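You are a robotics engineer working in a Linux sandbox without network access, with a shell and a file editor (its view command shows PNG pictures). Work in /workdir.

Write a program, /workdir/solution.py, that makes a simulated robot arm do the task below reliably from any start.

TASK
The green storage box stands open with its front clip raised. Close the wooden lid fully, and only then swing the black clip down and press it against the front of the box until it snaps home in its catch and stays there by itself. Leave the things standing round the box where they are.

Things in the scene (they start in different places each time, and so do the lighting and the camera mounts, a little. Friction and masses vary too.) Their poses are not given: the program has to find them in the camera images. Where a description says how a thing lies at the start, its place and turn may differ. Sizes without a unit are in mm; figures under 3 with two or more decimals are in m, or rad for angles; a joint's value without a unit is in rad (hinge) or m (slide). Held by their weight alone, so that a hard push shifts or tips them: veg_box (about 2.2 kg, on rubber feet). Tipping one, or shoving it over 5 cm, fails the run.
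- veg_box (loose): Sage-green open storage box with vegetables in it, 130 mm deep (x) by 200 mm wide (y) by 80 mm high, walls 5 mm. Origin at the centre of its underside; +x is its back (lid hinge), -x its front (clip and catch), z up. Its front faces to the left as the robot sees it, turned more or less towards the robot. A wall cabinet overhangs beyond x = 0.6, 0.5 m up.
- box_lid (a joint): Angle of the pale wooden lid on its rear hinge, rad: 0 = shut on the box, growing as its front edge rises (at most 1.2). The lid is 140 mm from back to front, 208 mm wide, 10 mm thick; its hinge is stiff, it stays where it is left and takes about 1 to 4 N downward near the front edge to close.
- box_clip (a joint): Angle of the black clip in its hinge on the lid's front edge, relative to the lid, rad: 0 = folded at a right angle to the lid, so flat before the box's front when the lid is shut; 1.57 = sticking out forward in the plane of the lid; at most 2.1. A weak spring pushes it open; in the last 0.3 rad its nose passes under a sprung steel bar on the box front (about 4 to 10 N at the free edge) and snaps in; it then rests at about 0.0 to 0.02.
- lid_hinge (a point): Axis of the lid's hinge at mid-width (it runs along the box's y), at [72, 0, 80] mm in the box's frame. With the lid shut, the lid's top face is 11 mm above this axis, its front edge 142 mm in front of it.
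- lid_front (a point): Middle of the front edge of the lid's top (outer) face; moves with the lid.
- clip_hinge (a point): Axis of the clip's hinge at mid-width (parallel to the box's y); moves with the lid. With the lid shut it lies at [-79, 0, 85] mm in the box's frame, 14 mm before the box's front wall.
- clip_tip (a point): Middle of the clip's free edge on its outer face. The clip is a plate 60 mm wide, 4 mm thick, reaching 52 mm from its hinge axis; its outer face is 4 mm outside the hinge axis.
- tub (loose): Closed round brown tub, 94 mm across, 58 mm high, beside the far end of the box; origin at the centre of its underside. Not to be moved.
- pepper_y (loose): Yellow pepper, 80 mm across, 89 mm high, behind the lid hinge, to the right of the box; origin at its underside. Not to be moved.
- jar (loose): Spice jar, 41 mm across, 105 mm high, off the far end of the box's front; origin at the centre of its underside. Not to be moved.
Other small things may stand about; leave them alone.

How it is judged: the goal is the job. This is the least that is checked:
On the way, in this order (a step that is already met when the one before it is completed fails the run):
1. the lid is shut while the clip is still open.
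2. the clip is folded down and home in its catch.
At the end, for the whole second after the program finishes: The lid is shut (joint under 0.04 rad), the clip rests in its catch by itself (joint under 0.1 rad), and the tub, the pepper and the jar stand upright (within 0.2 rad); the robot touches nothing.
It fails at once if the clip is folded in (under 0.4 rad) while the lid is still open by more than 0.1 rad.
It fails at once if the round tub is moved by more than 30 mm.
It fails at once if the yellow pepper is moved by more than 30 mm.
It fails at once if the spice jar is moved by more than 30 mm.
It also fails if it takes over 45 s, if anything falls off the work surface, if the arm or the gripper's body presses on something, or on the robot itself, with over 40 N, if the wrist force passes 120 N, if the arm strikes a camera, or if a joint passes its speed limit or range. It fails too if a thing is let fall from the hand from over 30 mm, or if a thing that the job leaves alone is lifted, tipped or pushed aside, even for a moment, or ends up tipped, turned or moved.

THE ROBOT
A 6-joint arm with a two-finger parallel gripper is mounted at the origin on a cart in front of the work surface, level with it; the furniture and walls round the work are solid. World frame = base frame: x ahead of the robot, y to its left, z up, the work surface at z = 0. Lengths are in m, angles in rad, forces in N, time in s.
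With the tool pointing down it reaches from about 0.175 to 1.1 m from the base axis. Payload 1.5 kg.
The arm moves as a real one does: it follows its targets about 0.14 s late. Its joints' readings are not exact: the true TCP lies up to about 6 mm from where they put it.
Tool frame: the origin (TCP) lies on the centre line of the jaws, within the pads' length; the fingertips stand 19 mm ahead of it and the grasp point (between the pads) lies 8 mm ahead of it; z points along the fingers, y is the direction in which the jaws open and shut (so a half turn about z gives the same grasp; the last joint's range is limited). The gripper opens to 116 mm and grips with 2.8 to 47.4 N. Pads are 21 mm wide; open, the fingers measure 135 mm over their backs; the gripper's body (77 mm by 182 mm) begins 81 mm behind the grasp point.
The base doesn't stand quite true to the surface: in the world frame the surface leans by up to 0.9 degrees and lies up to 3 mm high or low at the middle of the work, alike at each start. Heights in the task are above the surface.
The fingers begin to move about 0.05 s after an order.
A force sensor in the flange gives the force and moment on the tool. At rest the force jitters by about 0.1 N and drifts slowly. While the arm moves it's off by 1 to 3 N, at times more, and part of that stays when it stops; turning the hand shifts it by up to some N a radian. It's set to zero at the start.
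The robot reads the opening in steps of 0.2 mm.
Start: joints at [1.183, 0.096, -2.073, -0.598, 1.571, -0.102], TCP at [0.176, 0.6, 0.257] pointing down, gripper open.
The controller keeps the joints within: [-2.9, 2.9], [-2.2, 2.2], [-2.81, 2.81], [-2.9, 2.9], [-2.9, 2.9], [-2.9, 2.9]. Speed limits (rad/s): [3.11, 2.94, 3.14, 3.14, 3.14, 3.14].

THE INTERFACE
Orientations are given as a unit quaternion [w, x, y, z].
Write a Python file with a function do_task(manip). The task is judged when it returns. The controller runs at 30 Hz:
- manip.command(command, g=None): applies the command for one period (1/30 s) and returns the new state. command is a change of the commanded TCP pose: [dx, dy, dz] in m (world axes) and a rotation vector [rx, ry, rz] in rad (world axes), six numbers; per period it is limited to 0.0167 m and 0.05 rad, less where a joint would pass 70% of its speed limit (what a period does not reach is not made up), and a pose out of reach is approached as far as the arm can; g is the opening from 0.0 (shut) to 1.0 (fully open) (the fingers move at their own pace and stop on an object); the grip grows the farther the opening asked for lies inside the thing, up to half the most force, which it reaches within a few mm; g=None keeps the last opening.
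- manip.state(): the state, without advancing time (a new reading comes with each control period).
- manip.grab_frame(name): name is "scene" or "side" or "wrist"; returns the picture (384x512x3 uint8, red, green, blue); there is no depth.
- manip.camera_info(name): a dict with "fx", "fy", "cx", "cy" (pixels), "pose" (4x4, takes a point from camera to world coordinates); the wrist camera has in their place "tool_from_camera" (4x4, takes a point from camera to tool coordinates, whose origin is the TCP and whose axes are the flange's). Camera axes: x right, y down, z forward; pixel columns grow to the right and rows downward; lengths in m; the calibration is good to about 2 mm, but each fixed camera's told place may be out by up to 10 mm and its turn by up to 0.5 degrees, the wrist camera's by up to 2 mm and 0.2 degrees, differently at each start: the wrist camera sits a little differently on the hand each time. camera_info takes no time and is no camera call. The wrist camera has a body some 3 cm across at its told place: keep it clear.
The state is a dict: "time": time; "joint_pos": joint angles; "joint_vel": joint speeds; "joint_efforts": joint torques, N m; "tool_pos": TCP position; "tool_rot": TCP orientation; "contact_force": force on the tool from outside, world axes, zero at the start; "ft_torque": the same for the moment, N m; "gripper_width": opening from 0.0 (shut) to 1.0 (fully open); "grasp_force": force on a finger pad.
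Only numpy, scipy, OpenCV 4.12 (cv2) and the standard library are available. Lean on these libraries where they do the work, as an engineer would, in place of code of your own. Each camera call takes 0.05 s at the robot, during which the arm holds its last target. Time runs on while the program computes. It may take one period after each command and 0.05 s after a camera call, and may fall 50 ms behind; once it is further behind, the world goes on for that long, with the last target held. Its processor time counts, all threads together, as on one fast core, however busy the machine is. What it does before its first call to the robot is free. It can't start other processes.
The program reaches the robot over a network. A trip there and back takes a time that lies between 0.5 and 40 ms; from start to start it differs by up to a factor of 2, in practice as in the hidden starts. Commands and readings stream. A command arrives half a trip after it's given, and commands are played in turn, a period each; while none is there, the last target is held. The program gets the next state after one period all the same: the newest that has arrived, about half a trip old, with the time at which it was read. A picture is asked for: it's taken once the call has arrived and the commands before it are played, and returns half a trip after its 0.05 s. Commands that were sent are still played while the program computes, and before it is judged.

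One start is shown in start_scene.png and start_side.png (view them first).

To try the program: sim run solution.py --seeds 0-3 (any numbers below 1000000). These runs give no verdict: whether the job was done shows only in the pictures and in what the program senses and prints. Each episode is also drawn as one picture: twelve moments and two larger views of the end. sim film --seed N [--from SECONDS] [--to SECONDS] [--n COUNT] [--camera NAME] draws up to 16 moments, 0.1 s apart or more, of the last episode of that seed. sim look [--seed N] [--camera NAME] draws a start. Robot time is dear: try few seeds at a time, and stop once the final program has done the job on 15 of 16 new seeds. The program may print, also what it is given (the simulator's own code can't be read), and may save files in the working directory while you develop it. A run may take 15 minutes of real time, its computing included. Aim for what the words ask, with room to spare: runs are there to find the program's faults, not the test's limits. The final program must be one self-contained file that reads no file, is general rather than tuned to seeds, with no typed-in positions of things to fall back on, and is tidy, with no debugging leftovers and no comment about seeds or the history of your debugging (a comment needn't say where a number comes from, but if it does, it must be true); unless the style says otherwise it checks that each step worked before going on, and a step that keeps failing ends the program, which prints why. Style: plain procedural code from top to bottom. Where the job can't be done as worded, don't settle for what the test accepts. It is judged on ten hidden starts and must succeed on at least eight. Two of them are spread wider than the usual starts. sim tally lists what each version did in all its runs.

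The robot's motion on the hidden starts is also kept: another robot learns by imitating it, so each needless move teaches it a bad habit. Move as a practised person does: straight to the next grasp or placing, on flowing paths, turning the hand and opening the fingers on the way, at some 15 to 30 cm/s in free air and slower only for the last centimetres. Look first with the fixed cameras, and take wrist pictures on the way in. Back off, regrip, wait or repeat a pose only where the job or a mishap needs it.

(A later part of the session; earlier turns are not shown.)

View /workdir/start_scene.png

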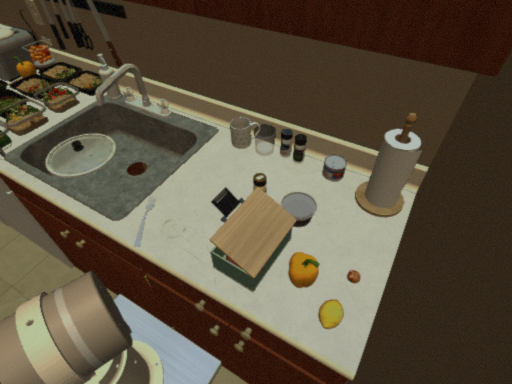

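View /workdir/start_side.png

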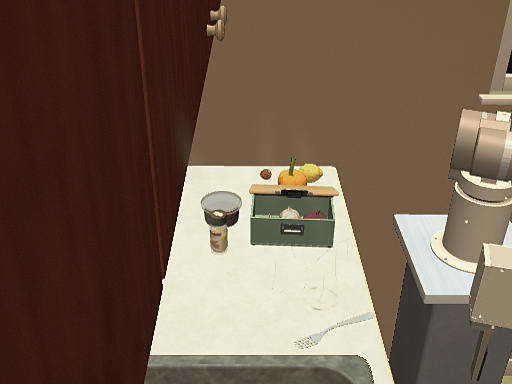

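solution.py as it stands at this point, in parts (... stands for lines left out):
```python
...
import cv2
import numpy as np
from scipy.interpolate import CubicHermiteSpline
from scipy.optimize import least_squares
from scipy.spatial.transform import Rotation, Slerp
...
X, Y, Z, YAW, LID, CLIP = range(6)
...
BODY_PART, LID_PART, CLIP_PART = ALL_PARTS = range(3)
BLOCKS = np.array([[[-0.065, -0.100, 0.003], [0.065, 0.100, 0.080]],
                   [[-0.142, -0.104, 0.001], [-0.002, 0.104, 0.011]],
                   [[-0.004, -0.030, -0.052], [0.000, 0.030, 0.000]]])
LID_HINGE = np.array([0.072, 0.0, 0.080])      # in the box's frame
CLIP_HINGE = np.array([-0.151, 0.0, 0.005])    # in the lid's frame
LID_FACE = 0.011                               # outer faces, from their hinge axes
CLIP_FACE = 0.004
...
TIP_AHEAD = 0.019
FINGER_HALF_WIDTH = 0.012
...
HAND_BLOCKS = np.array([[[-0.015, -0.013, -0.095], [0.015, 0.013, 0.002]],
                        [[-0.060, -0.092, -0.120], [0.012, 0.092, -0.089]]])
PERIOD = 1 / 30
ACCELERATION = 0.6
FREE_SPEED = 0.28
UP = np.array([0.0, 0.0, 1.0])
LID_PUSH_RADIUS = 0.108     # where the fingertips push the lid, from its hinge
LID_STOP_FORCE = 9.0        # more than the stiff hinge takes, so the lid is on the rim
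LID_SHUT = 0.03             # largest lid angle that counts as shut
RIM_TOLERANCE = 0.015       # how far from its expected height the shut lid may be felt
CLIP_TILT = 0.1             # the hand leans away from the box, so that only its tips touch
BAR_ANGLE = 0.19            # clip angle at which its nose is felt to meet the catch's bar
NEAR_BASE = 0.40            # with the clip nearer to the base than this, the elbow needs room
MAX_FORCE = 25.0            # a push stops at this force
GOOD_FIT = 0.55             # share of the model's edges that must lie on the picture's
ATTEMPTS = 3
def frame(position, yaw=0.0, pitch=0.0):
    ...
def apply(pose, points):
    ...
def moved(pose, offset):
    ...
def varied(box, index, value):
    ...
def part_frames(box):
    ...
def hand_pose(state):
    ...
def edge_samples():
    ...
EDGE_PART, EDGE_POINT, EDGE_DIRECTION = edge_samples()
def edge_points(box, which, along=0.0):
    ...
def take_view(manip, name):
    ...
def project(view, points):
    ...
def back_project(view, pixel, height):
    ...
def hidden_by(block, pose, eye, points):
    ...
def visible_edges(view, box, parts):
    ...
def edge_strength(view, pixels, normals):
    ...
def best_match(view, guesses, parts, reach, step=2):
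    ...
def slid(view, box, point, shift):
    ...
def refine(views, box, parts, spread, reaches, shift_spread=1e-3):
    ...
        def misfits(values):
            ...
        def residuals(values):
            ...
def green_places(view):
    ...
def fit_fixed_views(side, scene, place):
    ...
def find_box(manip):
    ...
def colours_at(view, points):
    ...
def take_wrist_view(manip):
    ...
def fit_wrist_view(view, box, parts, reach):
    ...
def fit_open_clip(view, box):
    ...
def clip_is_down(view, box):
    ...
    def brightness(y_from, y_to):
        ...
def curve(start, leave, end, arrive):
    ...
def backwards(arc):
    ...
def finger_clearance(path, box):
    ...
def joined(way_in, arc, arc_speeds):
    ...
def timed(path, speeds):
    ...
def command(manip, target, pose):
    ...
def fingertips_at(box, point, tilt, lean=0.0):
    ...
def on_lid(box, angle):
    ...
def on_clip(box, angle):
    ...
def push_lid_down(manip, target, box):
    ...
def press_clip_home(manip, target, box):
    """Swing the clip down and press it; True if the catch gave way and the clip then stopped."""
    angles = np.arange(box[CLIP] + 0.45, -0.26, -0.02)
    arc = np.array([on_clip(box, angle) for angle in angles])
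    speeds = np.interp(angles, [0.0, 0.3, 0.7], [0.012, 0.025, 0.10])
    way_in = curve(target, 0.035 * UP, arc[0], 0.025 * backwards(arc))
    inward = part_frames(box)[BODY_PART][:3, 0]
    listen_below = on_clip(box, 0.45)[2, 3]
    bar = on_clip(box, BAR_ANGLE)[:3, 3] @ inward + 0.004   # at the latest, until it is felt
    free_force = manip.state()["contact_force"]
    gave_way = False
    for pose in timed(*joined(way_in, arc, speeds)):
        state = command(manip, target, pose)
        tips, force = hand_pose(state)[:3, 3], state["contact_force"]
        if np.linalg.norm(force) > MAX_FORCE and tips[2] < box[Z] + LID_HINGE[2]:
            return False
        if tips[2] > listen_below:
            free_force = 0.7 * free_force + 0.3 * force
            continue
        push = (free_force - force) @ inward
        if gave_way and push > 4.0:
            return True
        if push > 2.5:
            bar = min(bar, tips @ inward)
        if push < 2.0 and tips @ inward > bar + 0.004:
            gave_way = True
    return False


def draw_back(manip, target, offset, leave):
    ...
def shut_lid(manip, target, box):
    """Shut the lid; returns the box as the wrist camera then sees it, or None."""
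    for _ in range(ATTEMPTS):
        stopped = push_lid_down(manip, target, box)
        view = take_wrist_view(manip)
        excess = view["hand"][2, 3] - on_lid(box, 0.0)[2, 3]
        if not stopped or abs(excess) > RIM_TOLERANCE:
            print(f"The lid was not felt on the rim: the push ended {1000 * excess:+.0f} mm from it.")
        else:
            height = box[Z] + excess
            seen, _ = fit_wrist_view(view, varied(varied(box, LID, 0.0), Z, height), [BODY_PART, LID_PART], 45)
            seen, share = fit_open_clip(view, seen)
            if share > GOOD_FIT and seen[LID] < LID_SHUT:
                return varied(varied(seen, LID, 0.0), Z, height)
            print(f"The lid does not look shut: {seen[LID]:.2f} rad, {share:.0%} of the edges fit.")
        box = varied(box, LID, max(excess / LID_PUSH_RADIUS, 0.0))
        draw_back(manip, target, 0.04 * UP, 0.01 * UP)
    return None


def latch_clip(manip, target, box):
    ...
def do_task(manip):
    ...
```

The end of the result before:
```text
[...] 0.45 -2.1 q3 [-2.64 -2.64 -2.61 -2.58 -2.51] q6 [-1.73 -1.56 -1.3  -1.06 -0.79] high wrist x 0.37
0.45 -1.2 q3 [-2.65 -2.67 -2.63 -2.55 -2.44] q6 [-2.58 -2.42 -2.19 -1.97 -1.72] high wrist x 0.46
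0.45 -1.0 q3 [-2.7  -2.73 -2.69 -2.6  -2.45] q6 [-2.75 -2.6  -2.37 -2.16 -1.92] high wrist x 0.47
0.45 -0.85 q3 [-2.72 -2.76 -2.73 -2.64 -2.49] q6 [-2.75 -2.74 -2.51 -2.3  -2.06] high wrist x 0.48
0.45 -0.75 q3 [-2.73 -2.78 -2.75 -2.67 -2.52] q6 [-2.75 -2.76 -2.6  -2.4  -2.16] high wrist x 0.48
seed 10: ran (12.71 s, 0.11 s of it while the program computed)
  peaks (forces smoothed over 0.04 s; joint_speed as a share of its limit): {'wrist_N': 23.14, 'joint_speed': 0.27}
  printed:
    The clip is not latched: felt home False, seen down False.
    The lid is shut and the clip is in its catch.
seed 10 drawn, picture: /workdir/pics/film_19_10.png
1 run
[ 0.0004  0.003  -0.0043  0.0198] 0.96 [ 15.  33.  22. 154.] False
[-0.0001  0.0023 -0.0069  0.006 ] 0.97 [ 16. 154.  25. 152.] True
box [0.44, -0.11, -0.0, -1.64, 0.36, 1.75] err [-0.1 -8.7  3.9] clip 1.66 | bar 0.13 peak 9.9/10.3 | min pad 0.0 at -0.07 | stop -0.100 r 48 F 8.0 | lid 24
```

```bash
cd /workdir; sed -n '1,48p;205,460p' solution.py; awk 'length>115' solution.py
```

```text
"""Shut the storage box's lid, then fold its clip down and snap it into the catch.

The box is found by fitting a model of its edges to the two fixed cameras. The shut
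fingers push the lid down along its arc. From there the wrist camera checks the lid and
places the clip, which the fingertips then swing down and press home.
"""
import cv2
import numpy as np
from scipy.interpolate import CubicHermiteSpline
from scipy.optimize import least_squares
from scipy.spatial.transform import Rotation, Slerp

# A box estimate is the vector [x, y, z, yaw, lid angle, clip angle].
X, Y, Z, YAW, LID, CLIP = range(6)

# The box is three blocks (low corner, high corner), each in the frame of its own part.
# The lid's frame lies in the lid hinge and the clip's in the clip hinge; with both
# shut, their axes are the box's.
BODY_PART, LID_PART, CLIP_PART = ALL_PARTS = range(3)
BLOCKS = np.array([[[-0.065, -0.100, 0.003], [0.065, 0.100, 0.080]],
                   [[-0.142, -0.104, 0.001], [-0.002, 0.104, 0.011]],
                   [[-0.004, -0.030, -0.052], [0.000, 0.030, 0.000]]])
LID_HINGE = np.array([0.072, 0.0, 0.080])      # in the box's frame
CLIP_HINGE = np.array([-0.151, 0.0, 0.005])    # in the lid's frame
LID_FACE = 0.011                               # outer faces, from their hinge axes
CLIP_FACE = 0.004

# The hand's frame is the tool's, moved to the fingertips.
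TIP_AHEAD = 0.019
FINGER_HALF_WIDTH = 0.012
# What the shut fingers and the gripper's body hide from the wrist camera.
HAND_BLOCKS = np.array([[[-0.015, -0.013, -0.095], [0.015, 0.013, 0.002]],
                        [[-0.060, -0.092, -0.120], [0.012, 0.092, -0.089]]])

PERIOD = 1 / 30
ACCELERATION = 0.6
FREE_SPEED = 0.28
UP = np.array([0.0, 0.0, 1.0])

LID_PUSH_RADIUS = 0.108     # where the fingertips push the lid, from its hinge
LID_STOP_FORCE = 9.0        # more than the stiff hinge takes, so the lid is on the rim
LID_SHUT = 0.03             # largest lid angle that counts as shut
RIM_TOLERANCE = 0.015       # how far from its expected height the shut lid may be felt
CLIP_TILT = 0.1             # the hand leans away from the box, so that only its tips touch
BAR_ANGLE = 0.19            # clip angle at which its nose is felt to meet the catch's bar
NEAR_BASE = 0.40            # with the clip nearer to the base than this, the elbow needs room
MAX_FORCE = 25.0            # a push stops at this force
GOOD_FIT = 0.55             # share of the model's edges that must lie on the picture's
    box = box.copy()
    box[:3] += back_project(view, project(view, point) + shift, point[2]) - point
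    return box


def refine(views, box, parts, spread, reaches, shift_spread=1e-3):
    """Pull the model's edges onto the pictures'; returns the box and the share that fits.

    spread says how far each of the box's values may be out, shift_spread how many pixels
    the calibrations may be, and reaches how many pixels each round looks for an edge."""
    prior = box
    for reach in reaches:
        offsets = np.arange(-reach, reach + 0.1, 0.25)
        pairs, total = [], 0
        for view in views:
            which, pixels, normals = visible_edges(view, box, parts)
            strength = edge_strength(view, pixels[:, None] + offsets[:, None] * normals[:, None], normals)
            best = (strength * np.exp(-0.5 * (offsets / reach) ** 2)).argmax(axis=1)
            found = (strength[np.arange(len(best)), best] > 0.15) & (np.abs(offsets[best]) < reach)
            targets = pixels + offsets[best, None] * normals
            pairs.append((view, which[found], targets[found], normals[found]))
            total += len(which)

        def misfits(values):
            rows = []
            for (view, which, targets, normals), shift in zip(pairs, values[6:].reshape(-1, 2)):
                view["shift"] = shift
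                rows.append(((project(view, edge_points(values[:6], which)) - targets) * normals).sum(axis=1))
            return np.concatenate(rows)

        def residuals(values):
            return np.concatenate([0.5 * np.arcsinh(misfits(values) / 0.5),   # tames stray edges
                                   (values[:6] - prior) / spread, values[6:] / shift_spread])

        start = np.concatenate([box] + [view["shift"] for view in views])
        values = least_squares(residuals, start, method="lm", x_scale="jac", ftol=1e-3, xtol=1e-4).x
        box = values[:6]
    return box, np.sum(np.abs(misfits(values)) < 1.0) / max(total, 20)


def green_places(view):
    """Places on the counter under the picture's three greenest box-sized patches."""
    red, green, blue = cv2.split(cv2.GaussianBlur(view["image"], (0, 0), 1.5).astype(np.float32) + 1.0)
    greenness = np.clip(np.minimum(green / red - 0.95, green / blue - 1.06), 0.0, 0.12)
    greenness[green > 0.8 * np.percentile(green[::4, ::4], 92)] = 0.0   # the bright counter
    patches = cv2.GaussianBlur(cv2.blur(greenness, (80, 50), borderType=cv2.BORDER_CONSTANT), (0, 0), 4.0)
    places = []
    for _ in range(3):
        peak = cv2.minMaxLoc(patches)[3]
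        places.append(back_project(view, np.array(peak), 0.04))
        cv2.circle(patches, peak, 30, 0.0, -1)
    return places


def fit_fixed_views(side, scene, place):
    """Fit the box near a place: its body in the side view, its lid and clip in both."""
    side["shift"], scene["shift"] = np.zeros(2), np.zeros(2)
    # The front faces the robot's left, give or take; a low lid hides the back of the rim.
    yaws = np.radians(np.arange(-135, -14, 5))
    guesses = [np.array([place[0], place[1], 0.0, yaw, 0.25, 1.57]) for yaw in yaws]
    box, shift = best_match(side, guesses, [BODY_PART], 24)
    box = slid(side, box, box[:3], shift)
    box, _ = refine([side], box, [BODY_PART], [0.05, 0.05, 0.001, 0.3, 0.01, 0.01], (3, 2))

    parts = [BODY_PART, LID_PART]
    guesses = [varied(box, LID, angle) for angle in np.arange(0.0, 1.21, 0.04)]
    box, scene["shift"] = best_match(scene, guesses, parts, 16)
    box, share = refine([side, scene], box, parts, [0.1, 0.1, 0.003, 0.3, 0.3, 0.01], (3, 2), shift_spread=3.0)

    guesses = [varied(box, CLIP, angle) for angle in np.arange(0.4, 2.11, 0.05)]
    return best_match(scene, guesses, [CLIP_PART], 0)[0], share


def find_box(manip):
    """The box as the fixed cameras see it, or None."""
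    for _ in range(ATTEMPTS):
        side, scene = take_view(manip, "side"), take_view(manip, "scene")
        for place in green_places(side):
            box, share = fit_fixed_views(side, scene, place)
            if share > GOOD_FIT:
                return box
    return None


def colours_at(view, points):
    pixels = project(view, points).astype(np.float32)
    return cv2.remap(view["image"], pixels, None, cv2.INTER_LINEAR).astype(float)


def take_wrist_view(manip):
    """A wrist view, its calibration corrected by the row where the dark fingertips begin."""
    view = take_view(manip, "wrist")
    across = np.arange(-0.0075, 0.0076, 0.0003) + FINGER_HALF_WIDTH
    points = apply(view["hand"], np.array([[[x, y, 0.0] for y in (-0.007, -0.005, 0.005, 0.007)] for x in across]))
    brightness = colours_at(view, points).mean(axis=(1, 2))
    rows = project(view, points[:, 0])[:, 1]
    view["centre"][1] += rows[np.argmax(np.gradient(brightness))] - np.interp(FINGER_HALF_WIDTH, across, rows)
    return view


def fit_wrist_view(view, box, parts, reach):
    """Fit the parts within reach pixels of an estimate; also the share of edges that fits."""
    _, shift = best_match(view, [box], parts, reach, step=3)
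    box = slid(view, box, part_frames(box)[CLIP_PART][:3, 3], shift)
    return refine([view], box, parts, [0.02, 0.02, 0.004, 0.05, 0.02, 0.01], (8, 4))


def fit_open_clip(view, box):
    """Add the clip's angle to a wrist view's fit; also the share of edges that fits."""
    guesses = [varied(box, CLIP, angle) for angle in np.arange(0.4, 2.11, 0.05)]
    box, _ = best_match(view, guesses, [CLIP_PART], 2)
    return refine([view], box, ALL_PARTS, [0.01, 0.01, 0.004, 0.05, 0.02, 0.2], (4, 2))


def clip_is_down(view, box):
    """Whether the bright counter shows where a clip that is out of its catch would hide it."""
    loose_clip = part_frames(varied(box, CLIP, 0.25))[CLIP_PART]

    def brightness(y_from, y_to):
        points = apply(loose_clip, np.array([[-CLIP_FACE, y, -0.05] for y in np.linspace(y_from, y_to, 25)]))
        in_sight = ~hidden_by(HAND_BLOCKS[0], view["hand"], view["pose"][:3, 3], points)
        return np.median(colours_at(view, points[None])[0, in_sight].mean(axis=1))

    return bool(brightness(-0.027, 0.027) > 0.7 * brightness(-0.09, -0.06))


# ---------------------------------------------------------------- moving

def curve(start, leave, end, arrive):
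    """Poses along a Bezier curve from start up to end; leave and arrive are its handles."""
    t = np.linspace(0.0, 1.0, 61)
    controls = np.array([start[:3, 3], start[:3, 3] + leave, end[:3, 3] + arrive, end[:3, 3]])
    poses = np.tile(np.eye(4), (len(t), 1, 1))
    poses[:, :3, 3] = np.stack([(1 - t) ** 3, 3 * t * (1 - t) ** 2, 3 * t * t * (1 - t), t ** 3], axis=1) @ controls
    turn = Slerp([0.0, 1.0], Rotation.from_matrix([start[:3, :3], end[:3, :3]]))
    poses[:, :3, :3] = turn(t * t * (3 - 2 * t)).as_matrix()
    return poses


def backwards(arc):
    """The unit vector opposite to the direction in which the arc sets off."""
    step = arc[0, :3, 3] - arc[1, :3, 3]
    return step / np.linalg.norm(step)


def finger_clearance(path, box):
    """The least distance along the path between the fingers and the lid's and clip's edges."""
    points = edge_points(box, np.flatnonzero(EDGE_PART != BODY_PART))
    local = (points - path[:, None, :3, 3]) @ path[:, :3, :3]
    return np.linalg.norm(local - np.clip(local, *HAND_BLOCKS[0]), axis=2).min()


def joined(way_in, arc, arc_speeds):
    """A free way in and the arc it ends on, as one path with its speed limits."""
    return np.concatenate([way_in[:-1], arc]), np.append(np.full(len(way_in) - 1, FREE_SPEED), arc_speeds)


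def timed(path, speeds):
    """One pose for each control period, from rest to rest within the speed limits."""
    steps = np.diff(path[:, :3, 3], axis=0)
    lengths = np.linalg.norm(steps, axis=1) + 1e-9
    bends = np.linalg.norm(np.diff(steps / lengths[:, None], axis=0), axis=1) / lengths[1:]
    speeds = np.pad(np.minimum(speeds[1:-1], np.sqrt(1.5 * ACCELERATION / (bends + 1e-9))), 1)
    for i, length in enumerate(lengths):
        speeds[i + 1] = min(speeds[i + 1], np.sqrt(speeds[i] ** 2 + 2 * ACCELERATION * length))
    for i, length in reversed(list(enumerate(lengths))):
        speeds[i] = min(speeds[i], np.sqrt(speeds[i + 1] ** 2 + 2 * ACCELERATION * length))
    times = np.append(0.0, np.cumsum(2 * lengths / (speeds[1:] + speeds[:-1])))
    ticks = np.minimum(np.arange(PERIOD, times[-1] + PERIOD, PERIOD), times[-1])
    distances = np.append(0.0, np.cumsum(lengths))
    covered = np.clip(CubicHermiteSpline(times, distances, speeds)(ticks), 0.0, distances[-1])
    poses = np.tile(np.eye(4), (len(ticks), 1, 1))
    poses[:, :3, 3] = np.stack([np.interp(covered, distances, axis) for axis in path[:, :3, 3].T], axis=1)
    poses[:, :3, :3] = Slerp(distances, Rotation.from_matrix(path[:, :3, :3]))(covered).as_matrix()
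    return poses


def command(manip, target, pose):
    """Send the shut hand to a pose for one period. target, the commanded pose, is updated."""
    old, new = target @ frame(-TIP_AHEAD * UP), pose @ frame(-TIP_AHEAD * UP)
    turn = Rotation.from_matrix(new[:3, :3] @ old[:3, :3].T).as_rotvec()
    target[:] = pose
    return manip.command(np.append(new[:3, 3] - old[:3, 3], turn), 0.0)


def fingertips_at(box, point, tilt, lean=0.0):
    """The hand's pose with its tips at a point and its camera on the box's front side.

    Its top tilts out over the box's front and leans towards the box's far end."""
    yaw = min(box[YAW], np.arctan2(point[1], point[0]) - 0.55)   # keeps the last joint in range
    pose = frame(point)
    pose[:3, :3] = Rotation.from_euler("ZXY", [yaw, -lean, np.pi - tilt]).as_matrix()
    return pose


def on_lid(box, angle):
    """The hand's pose that holds the lid at an angle; it leans back from a steep lid."""
    tilt = -max(angle - 0.7, 0.0)
    local = np.array([-LID_PUSH_RADIUS, 0.0, LID_FACE + FINGER_HALF_WIDTH * abs(np.sin(angle + tilt))])
    return fingertips_at(box, apply(part_frames(varied(box, LID, angle))[LID_PART], local), tilt)


def on_clip(box, angle):
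    """The hand's pose that holds the clip at an angle.

    At the catch the tips wipe down towards the free edge. That gives the longest lever,
    and their friction presses the box onto its feet, so that it does not slide away."""
    radius = np.interp(angle, [0.07, 0.42, 1.0], [0.048, 0.035, 0.026])
    clip = part_frames(varied(box, CLIP, angle))[CLIP_PART]
    corner = apply(clip, np.array([-CLIP_FACE, 0.0, -radius]))
    lean = np.interp(np.hypot(*clip[:2, 3]), [NEAR_BASE - 0.03, NEAR_BASE], [0.15, 0.0])
    return fingertips_at(box, corner, CLIP_TILT, lean) @ frame([FINGER_HALF_WIDTH, 0.0, 0.0])


# ---------------------------------------------------------------- the job

def push_lid_down(manip, target, box):
    """Push the lid along its arc until it meets the rim; True if it was felt to stop."""
    angles = np.arange(box[LID] + 0.2, -0.14, -0.01)
    arc = np.array([on_lid(box, angle) for angle in angles])
    speeds = np.interp(angles, [0.06, 0.12, 0.3], [0.008, 0.04, 0.12])
    # The way in arches just enough to pass over the raised clip.
    room = min(0.025, 0.9 * finger_clearance(np.array([target, arc[0]]), box))
    ahead = 0.4 * (arc[0, :3, 3] - target[:3, 3]) * [1, 1, 0]
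    for lift in np.arange(0.0, 0.2, 0.01):
        way_in = curve(target, ahead + 0.3 * lift * UP, arc[0], 0.04 * backwards(arc) + lift * UP)
        if finger_clearance(way_in, box) > room:
            break
    for pose in timed(*joined(way_in, arc, speeds)):
        state = command(manip, target, pose)
        force = state["contact_force"]
        if force[2] > LID_STOP_FORCE or np.linalg.norm(force) > MAX_FORCE:
            # The target has run ahead of the hand: take it back, to ease off.
            command(manip, target, moved(target, (hand_pose(state)[2, 3] + 0.001 - target[2, 3]) * UP))
            return True
    return False


def press_clip_home(manip, target, box):
    """Swing the clip down and press it; True if the catch gave way and the clip then stopped."""
    angles = np.arange(box[CLIP] + 0.45, -0.26, -0.02)
    arc = np.array([on_clip(box, angle) for angle in angles])
    speeds = np.interp(angles, [0.0, 0.3, 0.7], [0.012, 0.025, 0.10])
    way_in = curve(target, 0.035 * UP, arc[0], 0.025 * backwards(arc))
    inward = part_frames(box)[BODY_PART][:3, 0]
    listen_below = on_clip(box, 0.45)[2, 3]
    bar = on_clip(box, BAR_ANGLE)[:3, 3] @ inward + 0.004   # at the latest, until it is felt
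    free_force = manip.state()["contact_force"]
    gave_way = False
    for pose in timed(*joined(way_in, arc, speeds)):
        state = command(manip, target, pose)
        tips, force = hand_pose(state)[:3, 3], state["contact_force"]
        if np.linalg.norm(force) > MAX_FORCE and tips[2] < box[Z] + LID_HINGE[2]:
            return False
        if tips[2] > listen_below:
            free_force = 0.7 * free_force + 0.3 * force
    poses[:, :3, 3] = np.stack([(1 - t) ** 3, 3 * t * (1 - t) ** 2, 3 * t * t * (1 - t), t ** 3], axis=1) @ controls
```

```bash
cd /workdir; python3 - <<'E'
s=open('solution.py').read()
s=s.replace("NEAR_BASE = 0.40 ","""BAR_FORCE = 2.5             # the push rises above this at the bar,
EASED_FORCE = 2.0           # falls below this once the nose is through,
HOME_FORCE = 4.0            # and rises above this again with the clip home
NEAR_BASE = 0.40 """)
s=s.replace("push > 4.0","push > HOME_FORCE").replace("push > 2.5","push > BAR_FORCE").replace("push < 2.0","push < EASED_FORCE")
s=s.replace("max(excess / LID_PUSH_RADIUS, 0.0)","np.clip(excess / LID_PUSH_RADIUS, 0.0, box[LID])")
s=s.replace("""    poses[:, :3, 3] = np.stack([(1 - t) ** 3, 3 * t * (1 - t) ** 2, 3 * t * t * (1 - t), t ** 3], axis=1) @ controls
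""","""    weights = np.stack([(1 - t) ** 3, 3 * t * (1 - t) ** 2, 3 * t * t * (1 - t), t ** 3], axis=1)
    poses[:, :3, 3] = weights @ controls
""")
s=s.replace("""    points = apply(view["hand"], np.array([[[x, y, 0.0] for y in (-0.007, -0.005, 0.005, 0.007)] for x in across]))
""","""    grid = np.array([[[x, y, 0.0] for y in (-0.007, -0.005, 0.005, 0.007)] for x in across])
    points = apply(view["hand"], grid)
""")
s=s.replace("""    view["centre"][1] += rows[np.argmax(np.gradient(brightness))] - np.interp(FINGER_HALF_WIDTH, across, rows)
""","""    seen_row = rows[np.argmax(np.gradient(brightness))]
    view["centre"][1] += seen_row - np.interp(FINGER_HALF_WIDTH, across, rows)
""")
s=s.replace("# the hand leans away from the box, so","# the hand tilts away from the box, so")
open('solution.py','w').write(s)
E
sed -n '/^def press_clip_home/,$p' solution.py; sim run solution.py --seeds 1000-1007
```

```text
def press_clip_home(manip, target, box):
    """Swing the clip down and press it; True if the catch gave way and the clip then stopped."""
    angles = np.arange(box[CLIP] + 0.45, -0.26, -0.02)
    arc = np.array([on_clip(box, angle) for angle in angles])
    speeds = np.interp(angles, [0.0, 0.3, 0.7], [0.012, 0.025, 0.10])
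    way_in = curve(target, 0.035 * UP, arc[0], 0.025 * backwards(arc))
    inward = part_frames(box)[BODY_PART][:3, 0]
    listen_below = on_clip(box, 0.45)[2, 3]
    bar = on_clip(box, BAR_ANGLE)[:3, 3] @ inward + 0.004   # at the latest, until it is felt
    free_force = manip.state()["contact_force"]
    gave_way = False
    for pose in timed(*joined(way_in, arc, speeds)):
        state = command(manip, target, pose)
        tips, force = hand_pose(state)[:3, 3], state["contact_force"]
        if np.linalg.norm(force) > MAX_FORCE and tips[2] < box[Z] + LID_HINGE[2]:
            return False
        if tips[2] > listen_below:
            free_force = 0.7 * free_force + 0.3 * force
            continue
        push = (free_force - force) @ inward
        if gave_way and push > HOME_FORCE:
            return True
        if push > BAR_FORCE:
            bar = min(bar, tips @ inward)
        if push < EASED_FORCE and tips @ inward > bar + 0.004:
            gave_way = True
    return False


def draw_back(manip, target, offset, leave):
    """Take the hand away by an offset, setting off in the direction of leave."""
    path = curve(target, leave, moved(target, offset), -0.35 * offset)
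    for pose in timed(path, np.full(len(path), FREE_SPEED)):
        command(manip, target, pose)


def shut_lid(manip, target, box):
    """Shut the lid; returns the box as the wrist camera then sees it, or None."""
    for _ in range(ATTEMPTS):
        stopped = push_lid_down(manip, target, box)
        view = take_wrist_view(manip)
        excess = view["hand"][2, 3] - on_lid(box, 0.0)[2, 3]
        if not stopped or abs(excess) > RIM_TOLERANCE:
            print(f"The lid was not felt on the rim: the push ended {1000 * excess:+.0f} mm from it.")
        else:
            height = box[Z] + excess
            seen, _ = fit_wrist_view(view, varied(varied(box, LID, 0.0), Z, height), [BODY_PART, LID_PART], 45)
            seen, share = fit_open_clip(view, seen)
            if share > GOOD_FIT and seen[LID] < LID_SHUT:
                return varied(varied(seen, LID, 0.0), Z, height)
            print(f"The lid does not look shut: {seen[LID]:.2f} rad, {share:.0%} of the edges fit.")
        box = varied(box, LID, np.clip(excess / LID_PUSH_RADIUS, 0.0, box[LID]))
        draw_back(manip, target, 0.04 * UP, 0.01 * UP)
    return None


def latch_clip(manip, target, box):
    """Snap the clip into its catch and take the hand away; True if the clip stays there."""
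    open_angle = box[CLIP]
    for _ in range(ATTEMPTS):
        felt_home = press_clip_home(manip, target, box)
        outward = -part_frames(box)[BODY_PART][:3, 0]
        draw_back(manip, target, 0.045 * outward + 0.085 * UP, 0.02 * outward + 0.008 * UP)
        view = take_wrist_view(manip)
        seen, share = fit_wrist_view(view, varied(box, CLIP, 0.0), [BODY_PART], 21)
        down = clip_is_down(view, seen)
        if felt_home and down:
            return True
        print(f"The clip is not latched: felt home {felt_home}, seen down {down}.")
        box = varied(box, CLIP, BAR_ANGLE if down else open_angle)
        if share > GOOD_FIT:
            box[[X, Y, YAW]] = seen[[X, Y, YAW]]
    return False


def do_task(manip):
    box = find_box(manip)
    if box is None:
        print("Stopped: the fixed cameras do not show the box.")
        return
    target = hand_pose(manip.state())

    box = shut_lid(manip, target, box)
    if box is None:
        print("Stopped: the lid would not shut.")
        return

    if not latch_clip(manip, target, box):
        print("Stopped: the clip would not stay in its catch.")
        return
    print("The lid is shut and the clip is in its catch.")
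seed 1000: ran (9.66 s, 0.06 s of it while the program computed)
  peaks (forces smoothed over 0.04 s; joint_speed as a share of its limit): {'wrist_N': 27.15, 'joint_speed': 0.38}
  printed:
    The lid is shut and the clip is in its catch.
seed 1001: ran (10.17 s, 0.06 s of it while the program computed)
  peaks (forces smoothed over 0.04 s; joint_speed as a share of its limit): {'wrist_N': 22.76, 'joint_speed': 0.32}
  printed:
    The lid is shut and the clip is in its catch.
seed 1002: ran (9.62 s, 0.06 s of it while the program computed)
  peaks (forces smoothed over 0.04 s; joint_speed as a share of its limit): {'wrist_N': 25.7, 'joint_speed': 0.33}
  printed:
    The lid is shut and the clip is in its catch.
seed 1003: ran (9.95 s, 0.06 s of it while the program computed)
  peaks (forces smoothed over 0.04 s; joint_speed as a share of its limit): {'wrist_N': 22.4, 'joint_speed': 0.35}
  printed:
    The lid is shut and the clip is in its catch.
seed 1004: ran (10.73 s, 0.06 s of it while the program computed)
  peaks (forces smoothed over 0.04 s; joint_speed as a share of its limit): {'wrist_N': 21.32, 'joint_speed': 0.32}
  printed:
    The lid is shut and the clip is in its catch.
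seed 1005: ran (9.86 s, 0.12 s of it while the program computed)
  peaks (forces smoothed over 0.04 s; joint_speed as a share of its limit): {'wrist_N': 23.32, 'joint_speed': 0.37}
  printed:
    The lid is shut and the clip is in its catch.
seed 1006: ran (9.87 s, 0.07 s of it while the program computed)
  peaks (forces smoothed over 0.04 s; joint_speed as a share of its limit): {'wrist_N': 25.54, 'joint_speed': 0.24}
  printed:
    The lid is shut and the clip is in its catch.
seed 1007: ran (9.75 s, 0.07 s of it while the program computed)
  peaks (forces smoothed over 0.04 s; joint_speed as a share of its limit): {'wrist_N': 20.98, 'joint_speed': 0.25}
  printed:
    The lid is shut and the clip is in its catch.
seed 1000 drawn, picture: /workdir/pics/film_27_1000.png
seed 1001 drawn, picture: /workdir/pics/film_27_1001.png
seed 1002 drawn, picture: /workdir/pics/film_27_1002.png
seed 1003 drawn, picture: /workdir/pics/film_27_1003.png
seed 1004 drawn, picture: /workdir/pics/film_27_1004.png
seed 1005 drawn, picture: /workdir/pics/film_27_1005.png
seed 1006 drawn, picture: /workdir/pics/film_27_1006.png
seed 1007 drawn, picture: /workdir/pics/film_27_1007.png
8 run
```

```bash
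cd /workdir; sim run solution.py --seeds 1008-1015 | grep -v drawn; sim tally
python3 - <<'E'
import cv2,glob,numpy as np
L=[]
for s in range(1000,1016):
    im=cv2.imread(glob.glob(f'pics/film_*_{s}.png')[0])
    t=np.hstack([cv2.resize(im[70:185,85:210],(217,200)),cv2.resize(im[520:635,985:1110],(217,200)),im[880:1080,110:480]])
    cv2.putText(t,str(s),(2,14),0,.5,(0,0,255),2); L.append(t)
cv2.imwrite('a.png',np.vstack([np.hstack(L[i:i+2]) for i in range(0,16,2)]))
E
```

View /workdir/a.png

```text
seed 1008: ran (9.87 s, 0.07 s of it while the program computed)
  peaks (forces smoothed over 0.04 s; joint_speed as a share of its limit): {'wrist_N': 21.17, 'joint_speed': 0.37}
  printed:
    The lid is shut and the clip is in its catch.
seed 1009: ran (9.84 s, 0.07 s of it while the program computed)
  peaks (forces smoothed over 0.04 s; joint_speed as a share of its limit): {'wrist_N': 22.57, 'joint_speed': 0.31}
  printed:
    The lid is shut and the clip is in its catch.
seed 1010: ran (10.04 s, 0.07 s of it while the program computed)
  peaks (forces smoothed over 0.04 s; joint_speed as a share of its limit): {'wrist_N': 23.87, 'joint_speed': 0.36}
  printed:
    The lid is shut and the clip is in its catch.
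seed 1011: ran (9.47 s, 0.12 s of it while the program computed)
  peaks (forces smoothed over 0.04 s; joint_speed as a share of its limit): {'wrist_N': 23.54, 'joint_speed': 0.3}
  printed:
    The lid is shut and the clip is in its catch.
seed 1012: ran (9.07 s, 0.06 s of it while the program computed)
  peaks (forces smoothed over 0.04 s; joint_speed as a share of its limit): {'wrist_N': 23.16, 'joint_speed': 0.37}
  printed:
    The lid is shut and the clip is in its catch.
seed 1013: ran (9.75 s, 0.07 s of it while the program computed)
  peaks (forces smoothed over 0.04 s; joint_speed as a share of its limit): {'wrist_N': 22.63, 'joint_speed': 0.31}
  printed:
    The lid is shut and the clip is in its catch.
seed 1014: ran (9.73 s, 0.06 s of it while the program computed)
  peaks (forces smoothed over 0.04 s; joint_speed as a share of its limit): {'wrist_N': 25.49, 'joint_speed': 0.37}
  printed:
    The lid is shut and the clip is in its catch.
seed 1015: ran (9.59 s, 0.11 s of it while the program computed)
  peaks (forces smoothed over 0.04 s; joint_speed as a share of its limit): {'wrist_N': 21.08, 'joint_speed': 0.34}
  printed:
    The lid is shut and the clip is in its catch.
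8 run
version 1, cap.py: 6 runs, on seeds 0-5; peak wrist force 0 N, highest fall 0 mm, largest shift of a thing to be left alone 0 mm
version 2, proto.py: 1 runs, on seeds 0; peak wrist force 51 N, highest fall 0 mm, largest shift of a thing to be left alone 0 mm
version 3, dev.py: 3 runs, on seeds 0-2; peak wrist force 31 N, highest fall 0 mm, largest shift of a thing to be left alone 0 mm
version 4, dev.py: 3 runs, on seeds 2-4; peak wrist force 26 N, highest fall 0 mm, largest shift of a thing to be left alone 0 mm
version 5, dev.py: 2 runs, on seeds 14-15; peak wrist force 25 N, highest fall 0 mm, largest shift of a thing to be left alone 0 mm
version 6, dev2.py: 1 runs, on seeds 24; peak wrist force 22 N, highest fall 0 mm, largest shift of a thing to be left alone 0 mm
version 7, dev.py: 1 runs, on seeds 13; peak wrist force 21 N, highest fall 0 mm, largest shift of a thing to be left alone 0 mm
version 8, dev2.py: 1 runs, on seeds 10; peak wrist force 23 N, highest fall 0 mm, largest shift of a thing to be left alone 0 mm
version 9, dev2.py: 1 runs, on seeds 10; peak wrist force 23 N, highest fall 0 mm, largest shift of a thing to be left alone 0 mm
version 10, solution.py as it stands: 16 runs, on seeds 1000-1015; peak wrist force 27 N, highest fall 0 mm, largest shift of a thing to be left alone 0 mm
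```

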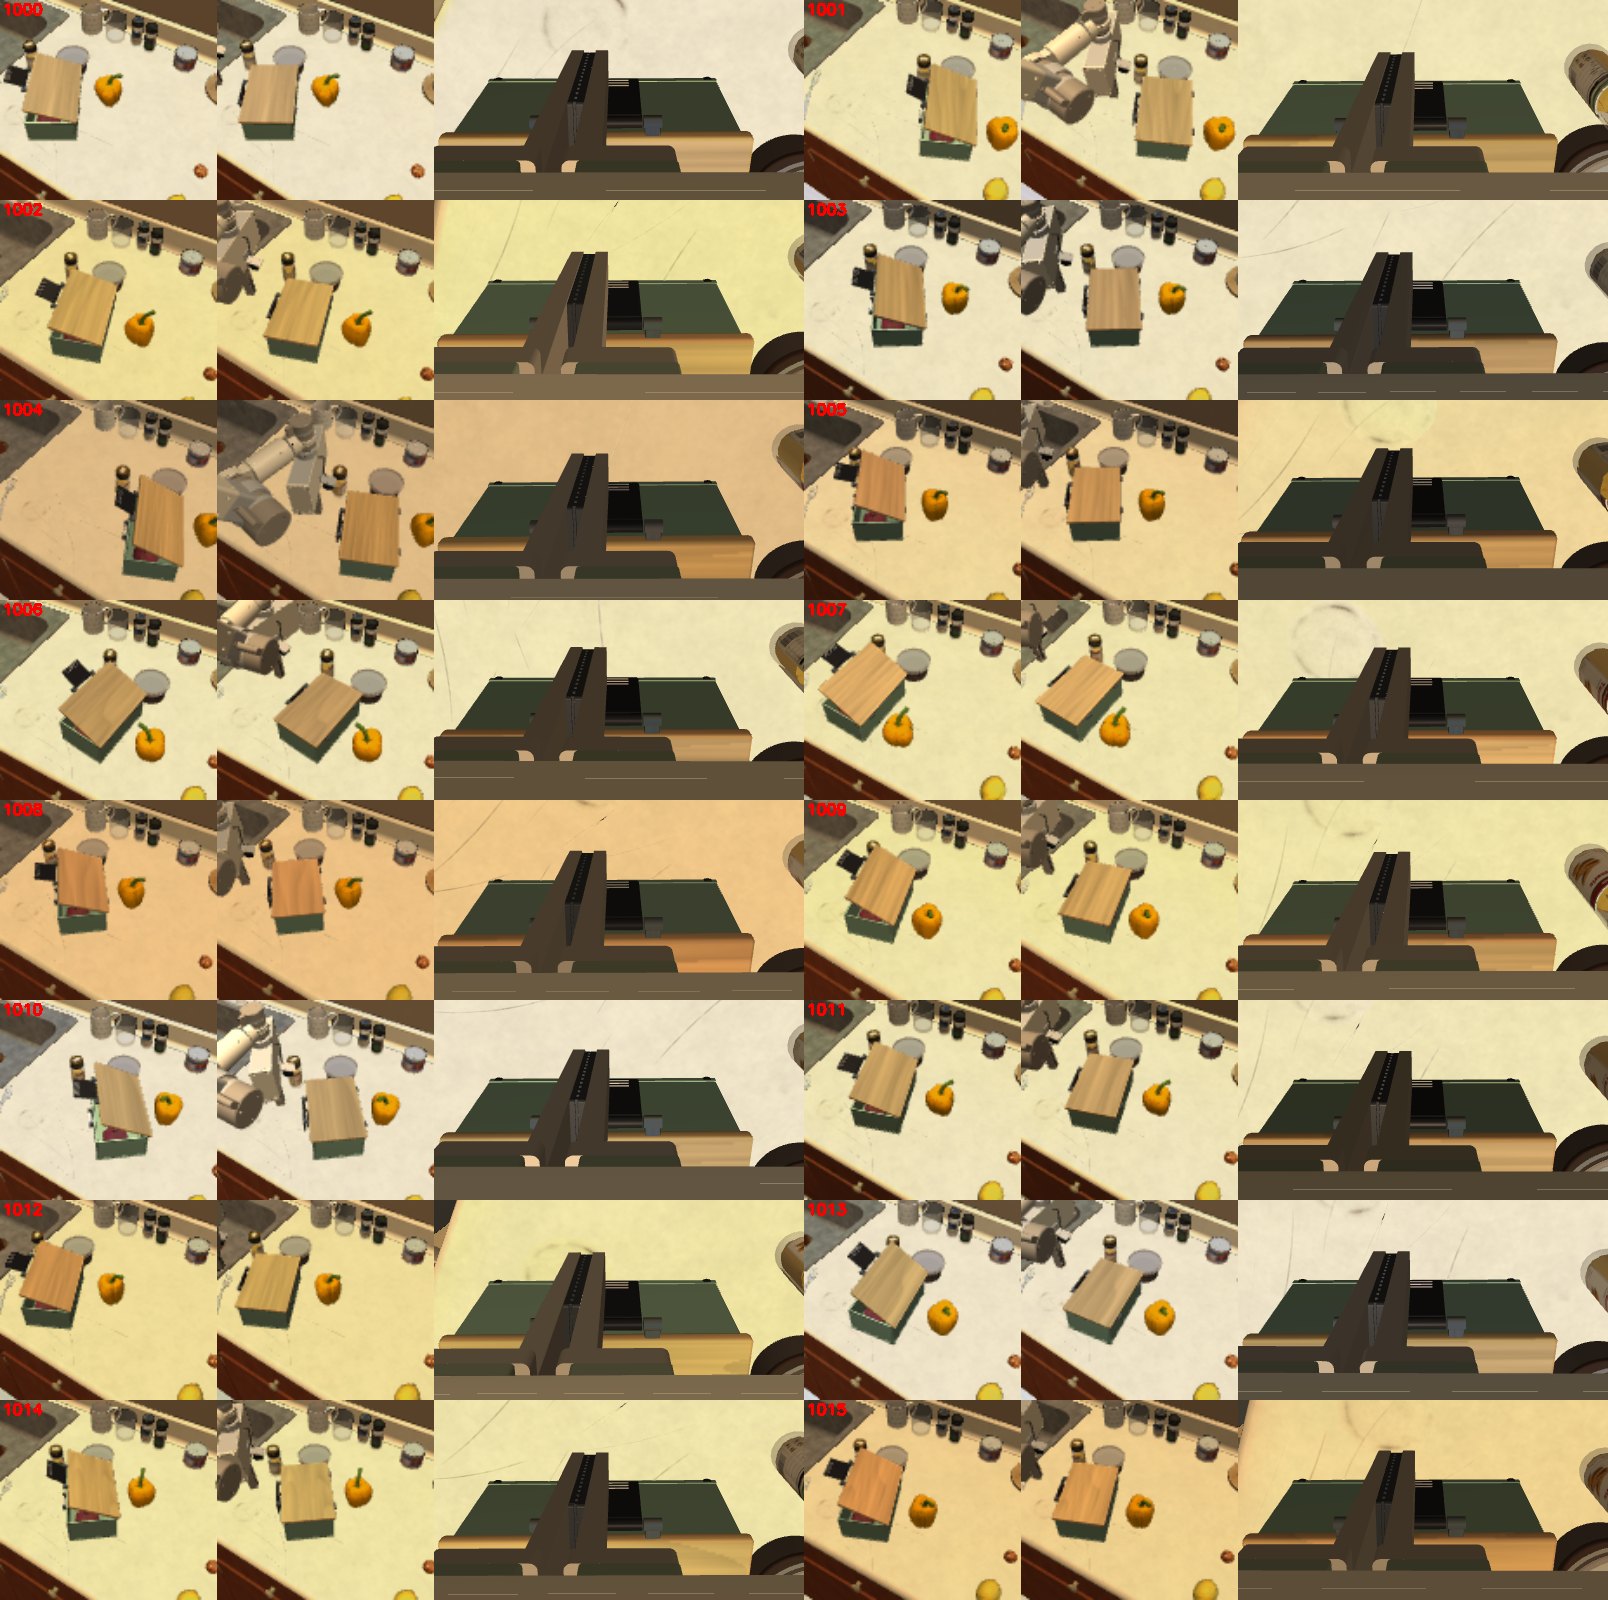

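```bash
cd /workdir; rm -rf data looks __pycache__ a.png b.png c.png side_m.png scene_m.png cap.py v.py v2.py col.py vision.py tv.py tv2.py tw.py tw2.py tw3.py t3.py t4.py lg.py proto.py proto_tail.py an.py sm.py geo.py kin.py reach.py inj.py wrap.py dev.py dev2.py; ls; sim tally | tail -1
```

```text
pics
solution.py
start_scene.png
start_side.png
version 10, solution.py as it stands: 16 runs, on seeds 1000-1015; peak wrist force 27 N, highest fall 0 mm, largest shift of a thing to be left alone 0 mm
```

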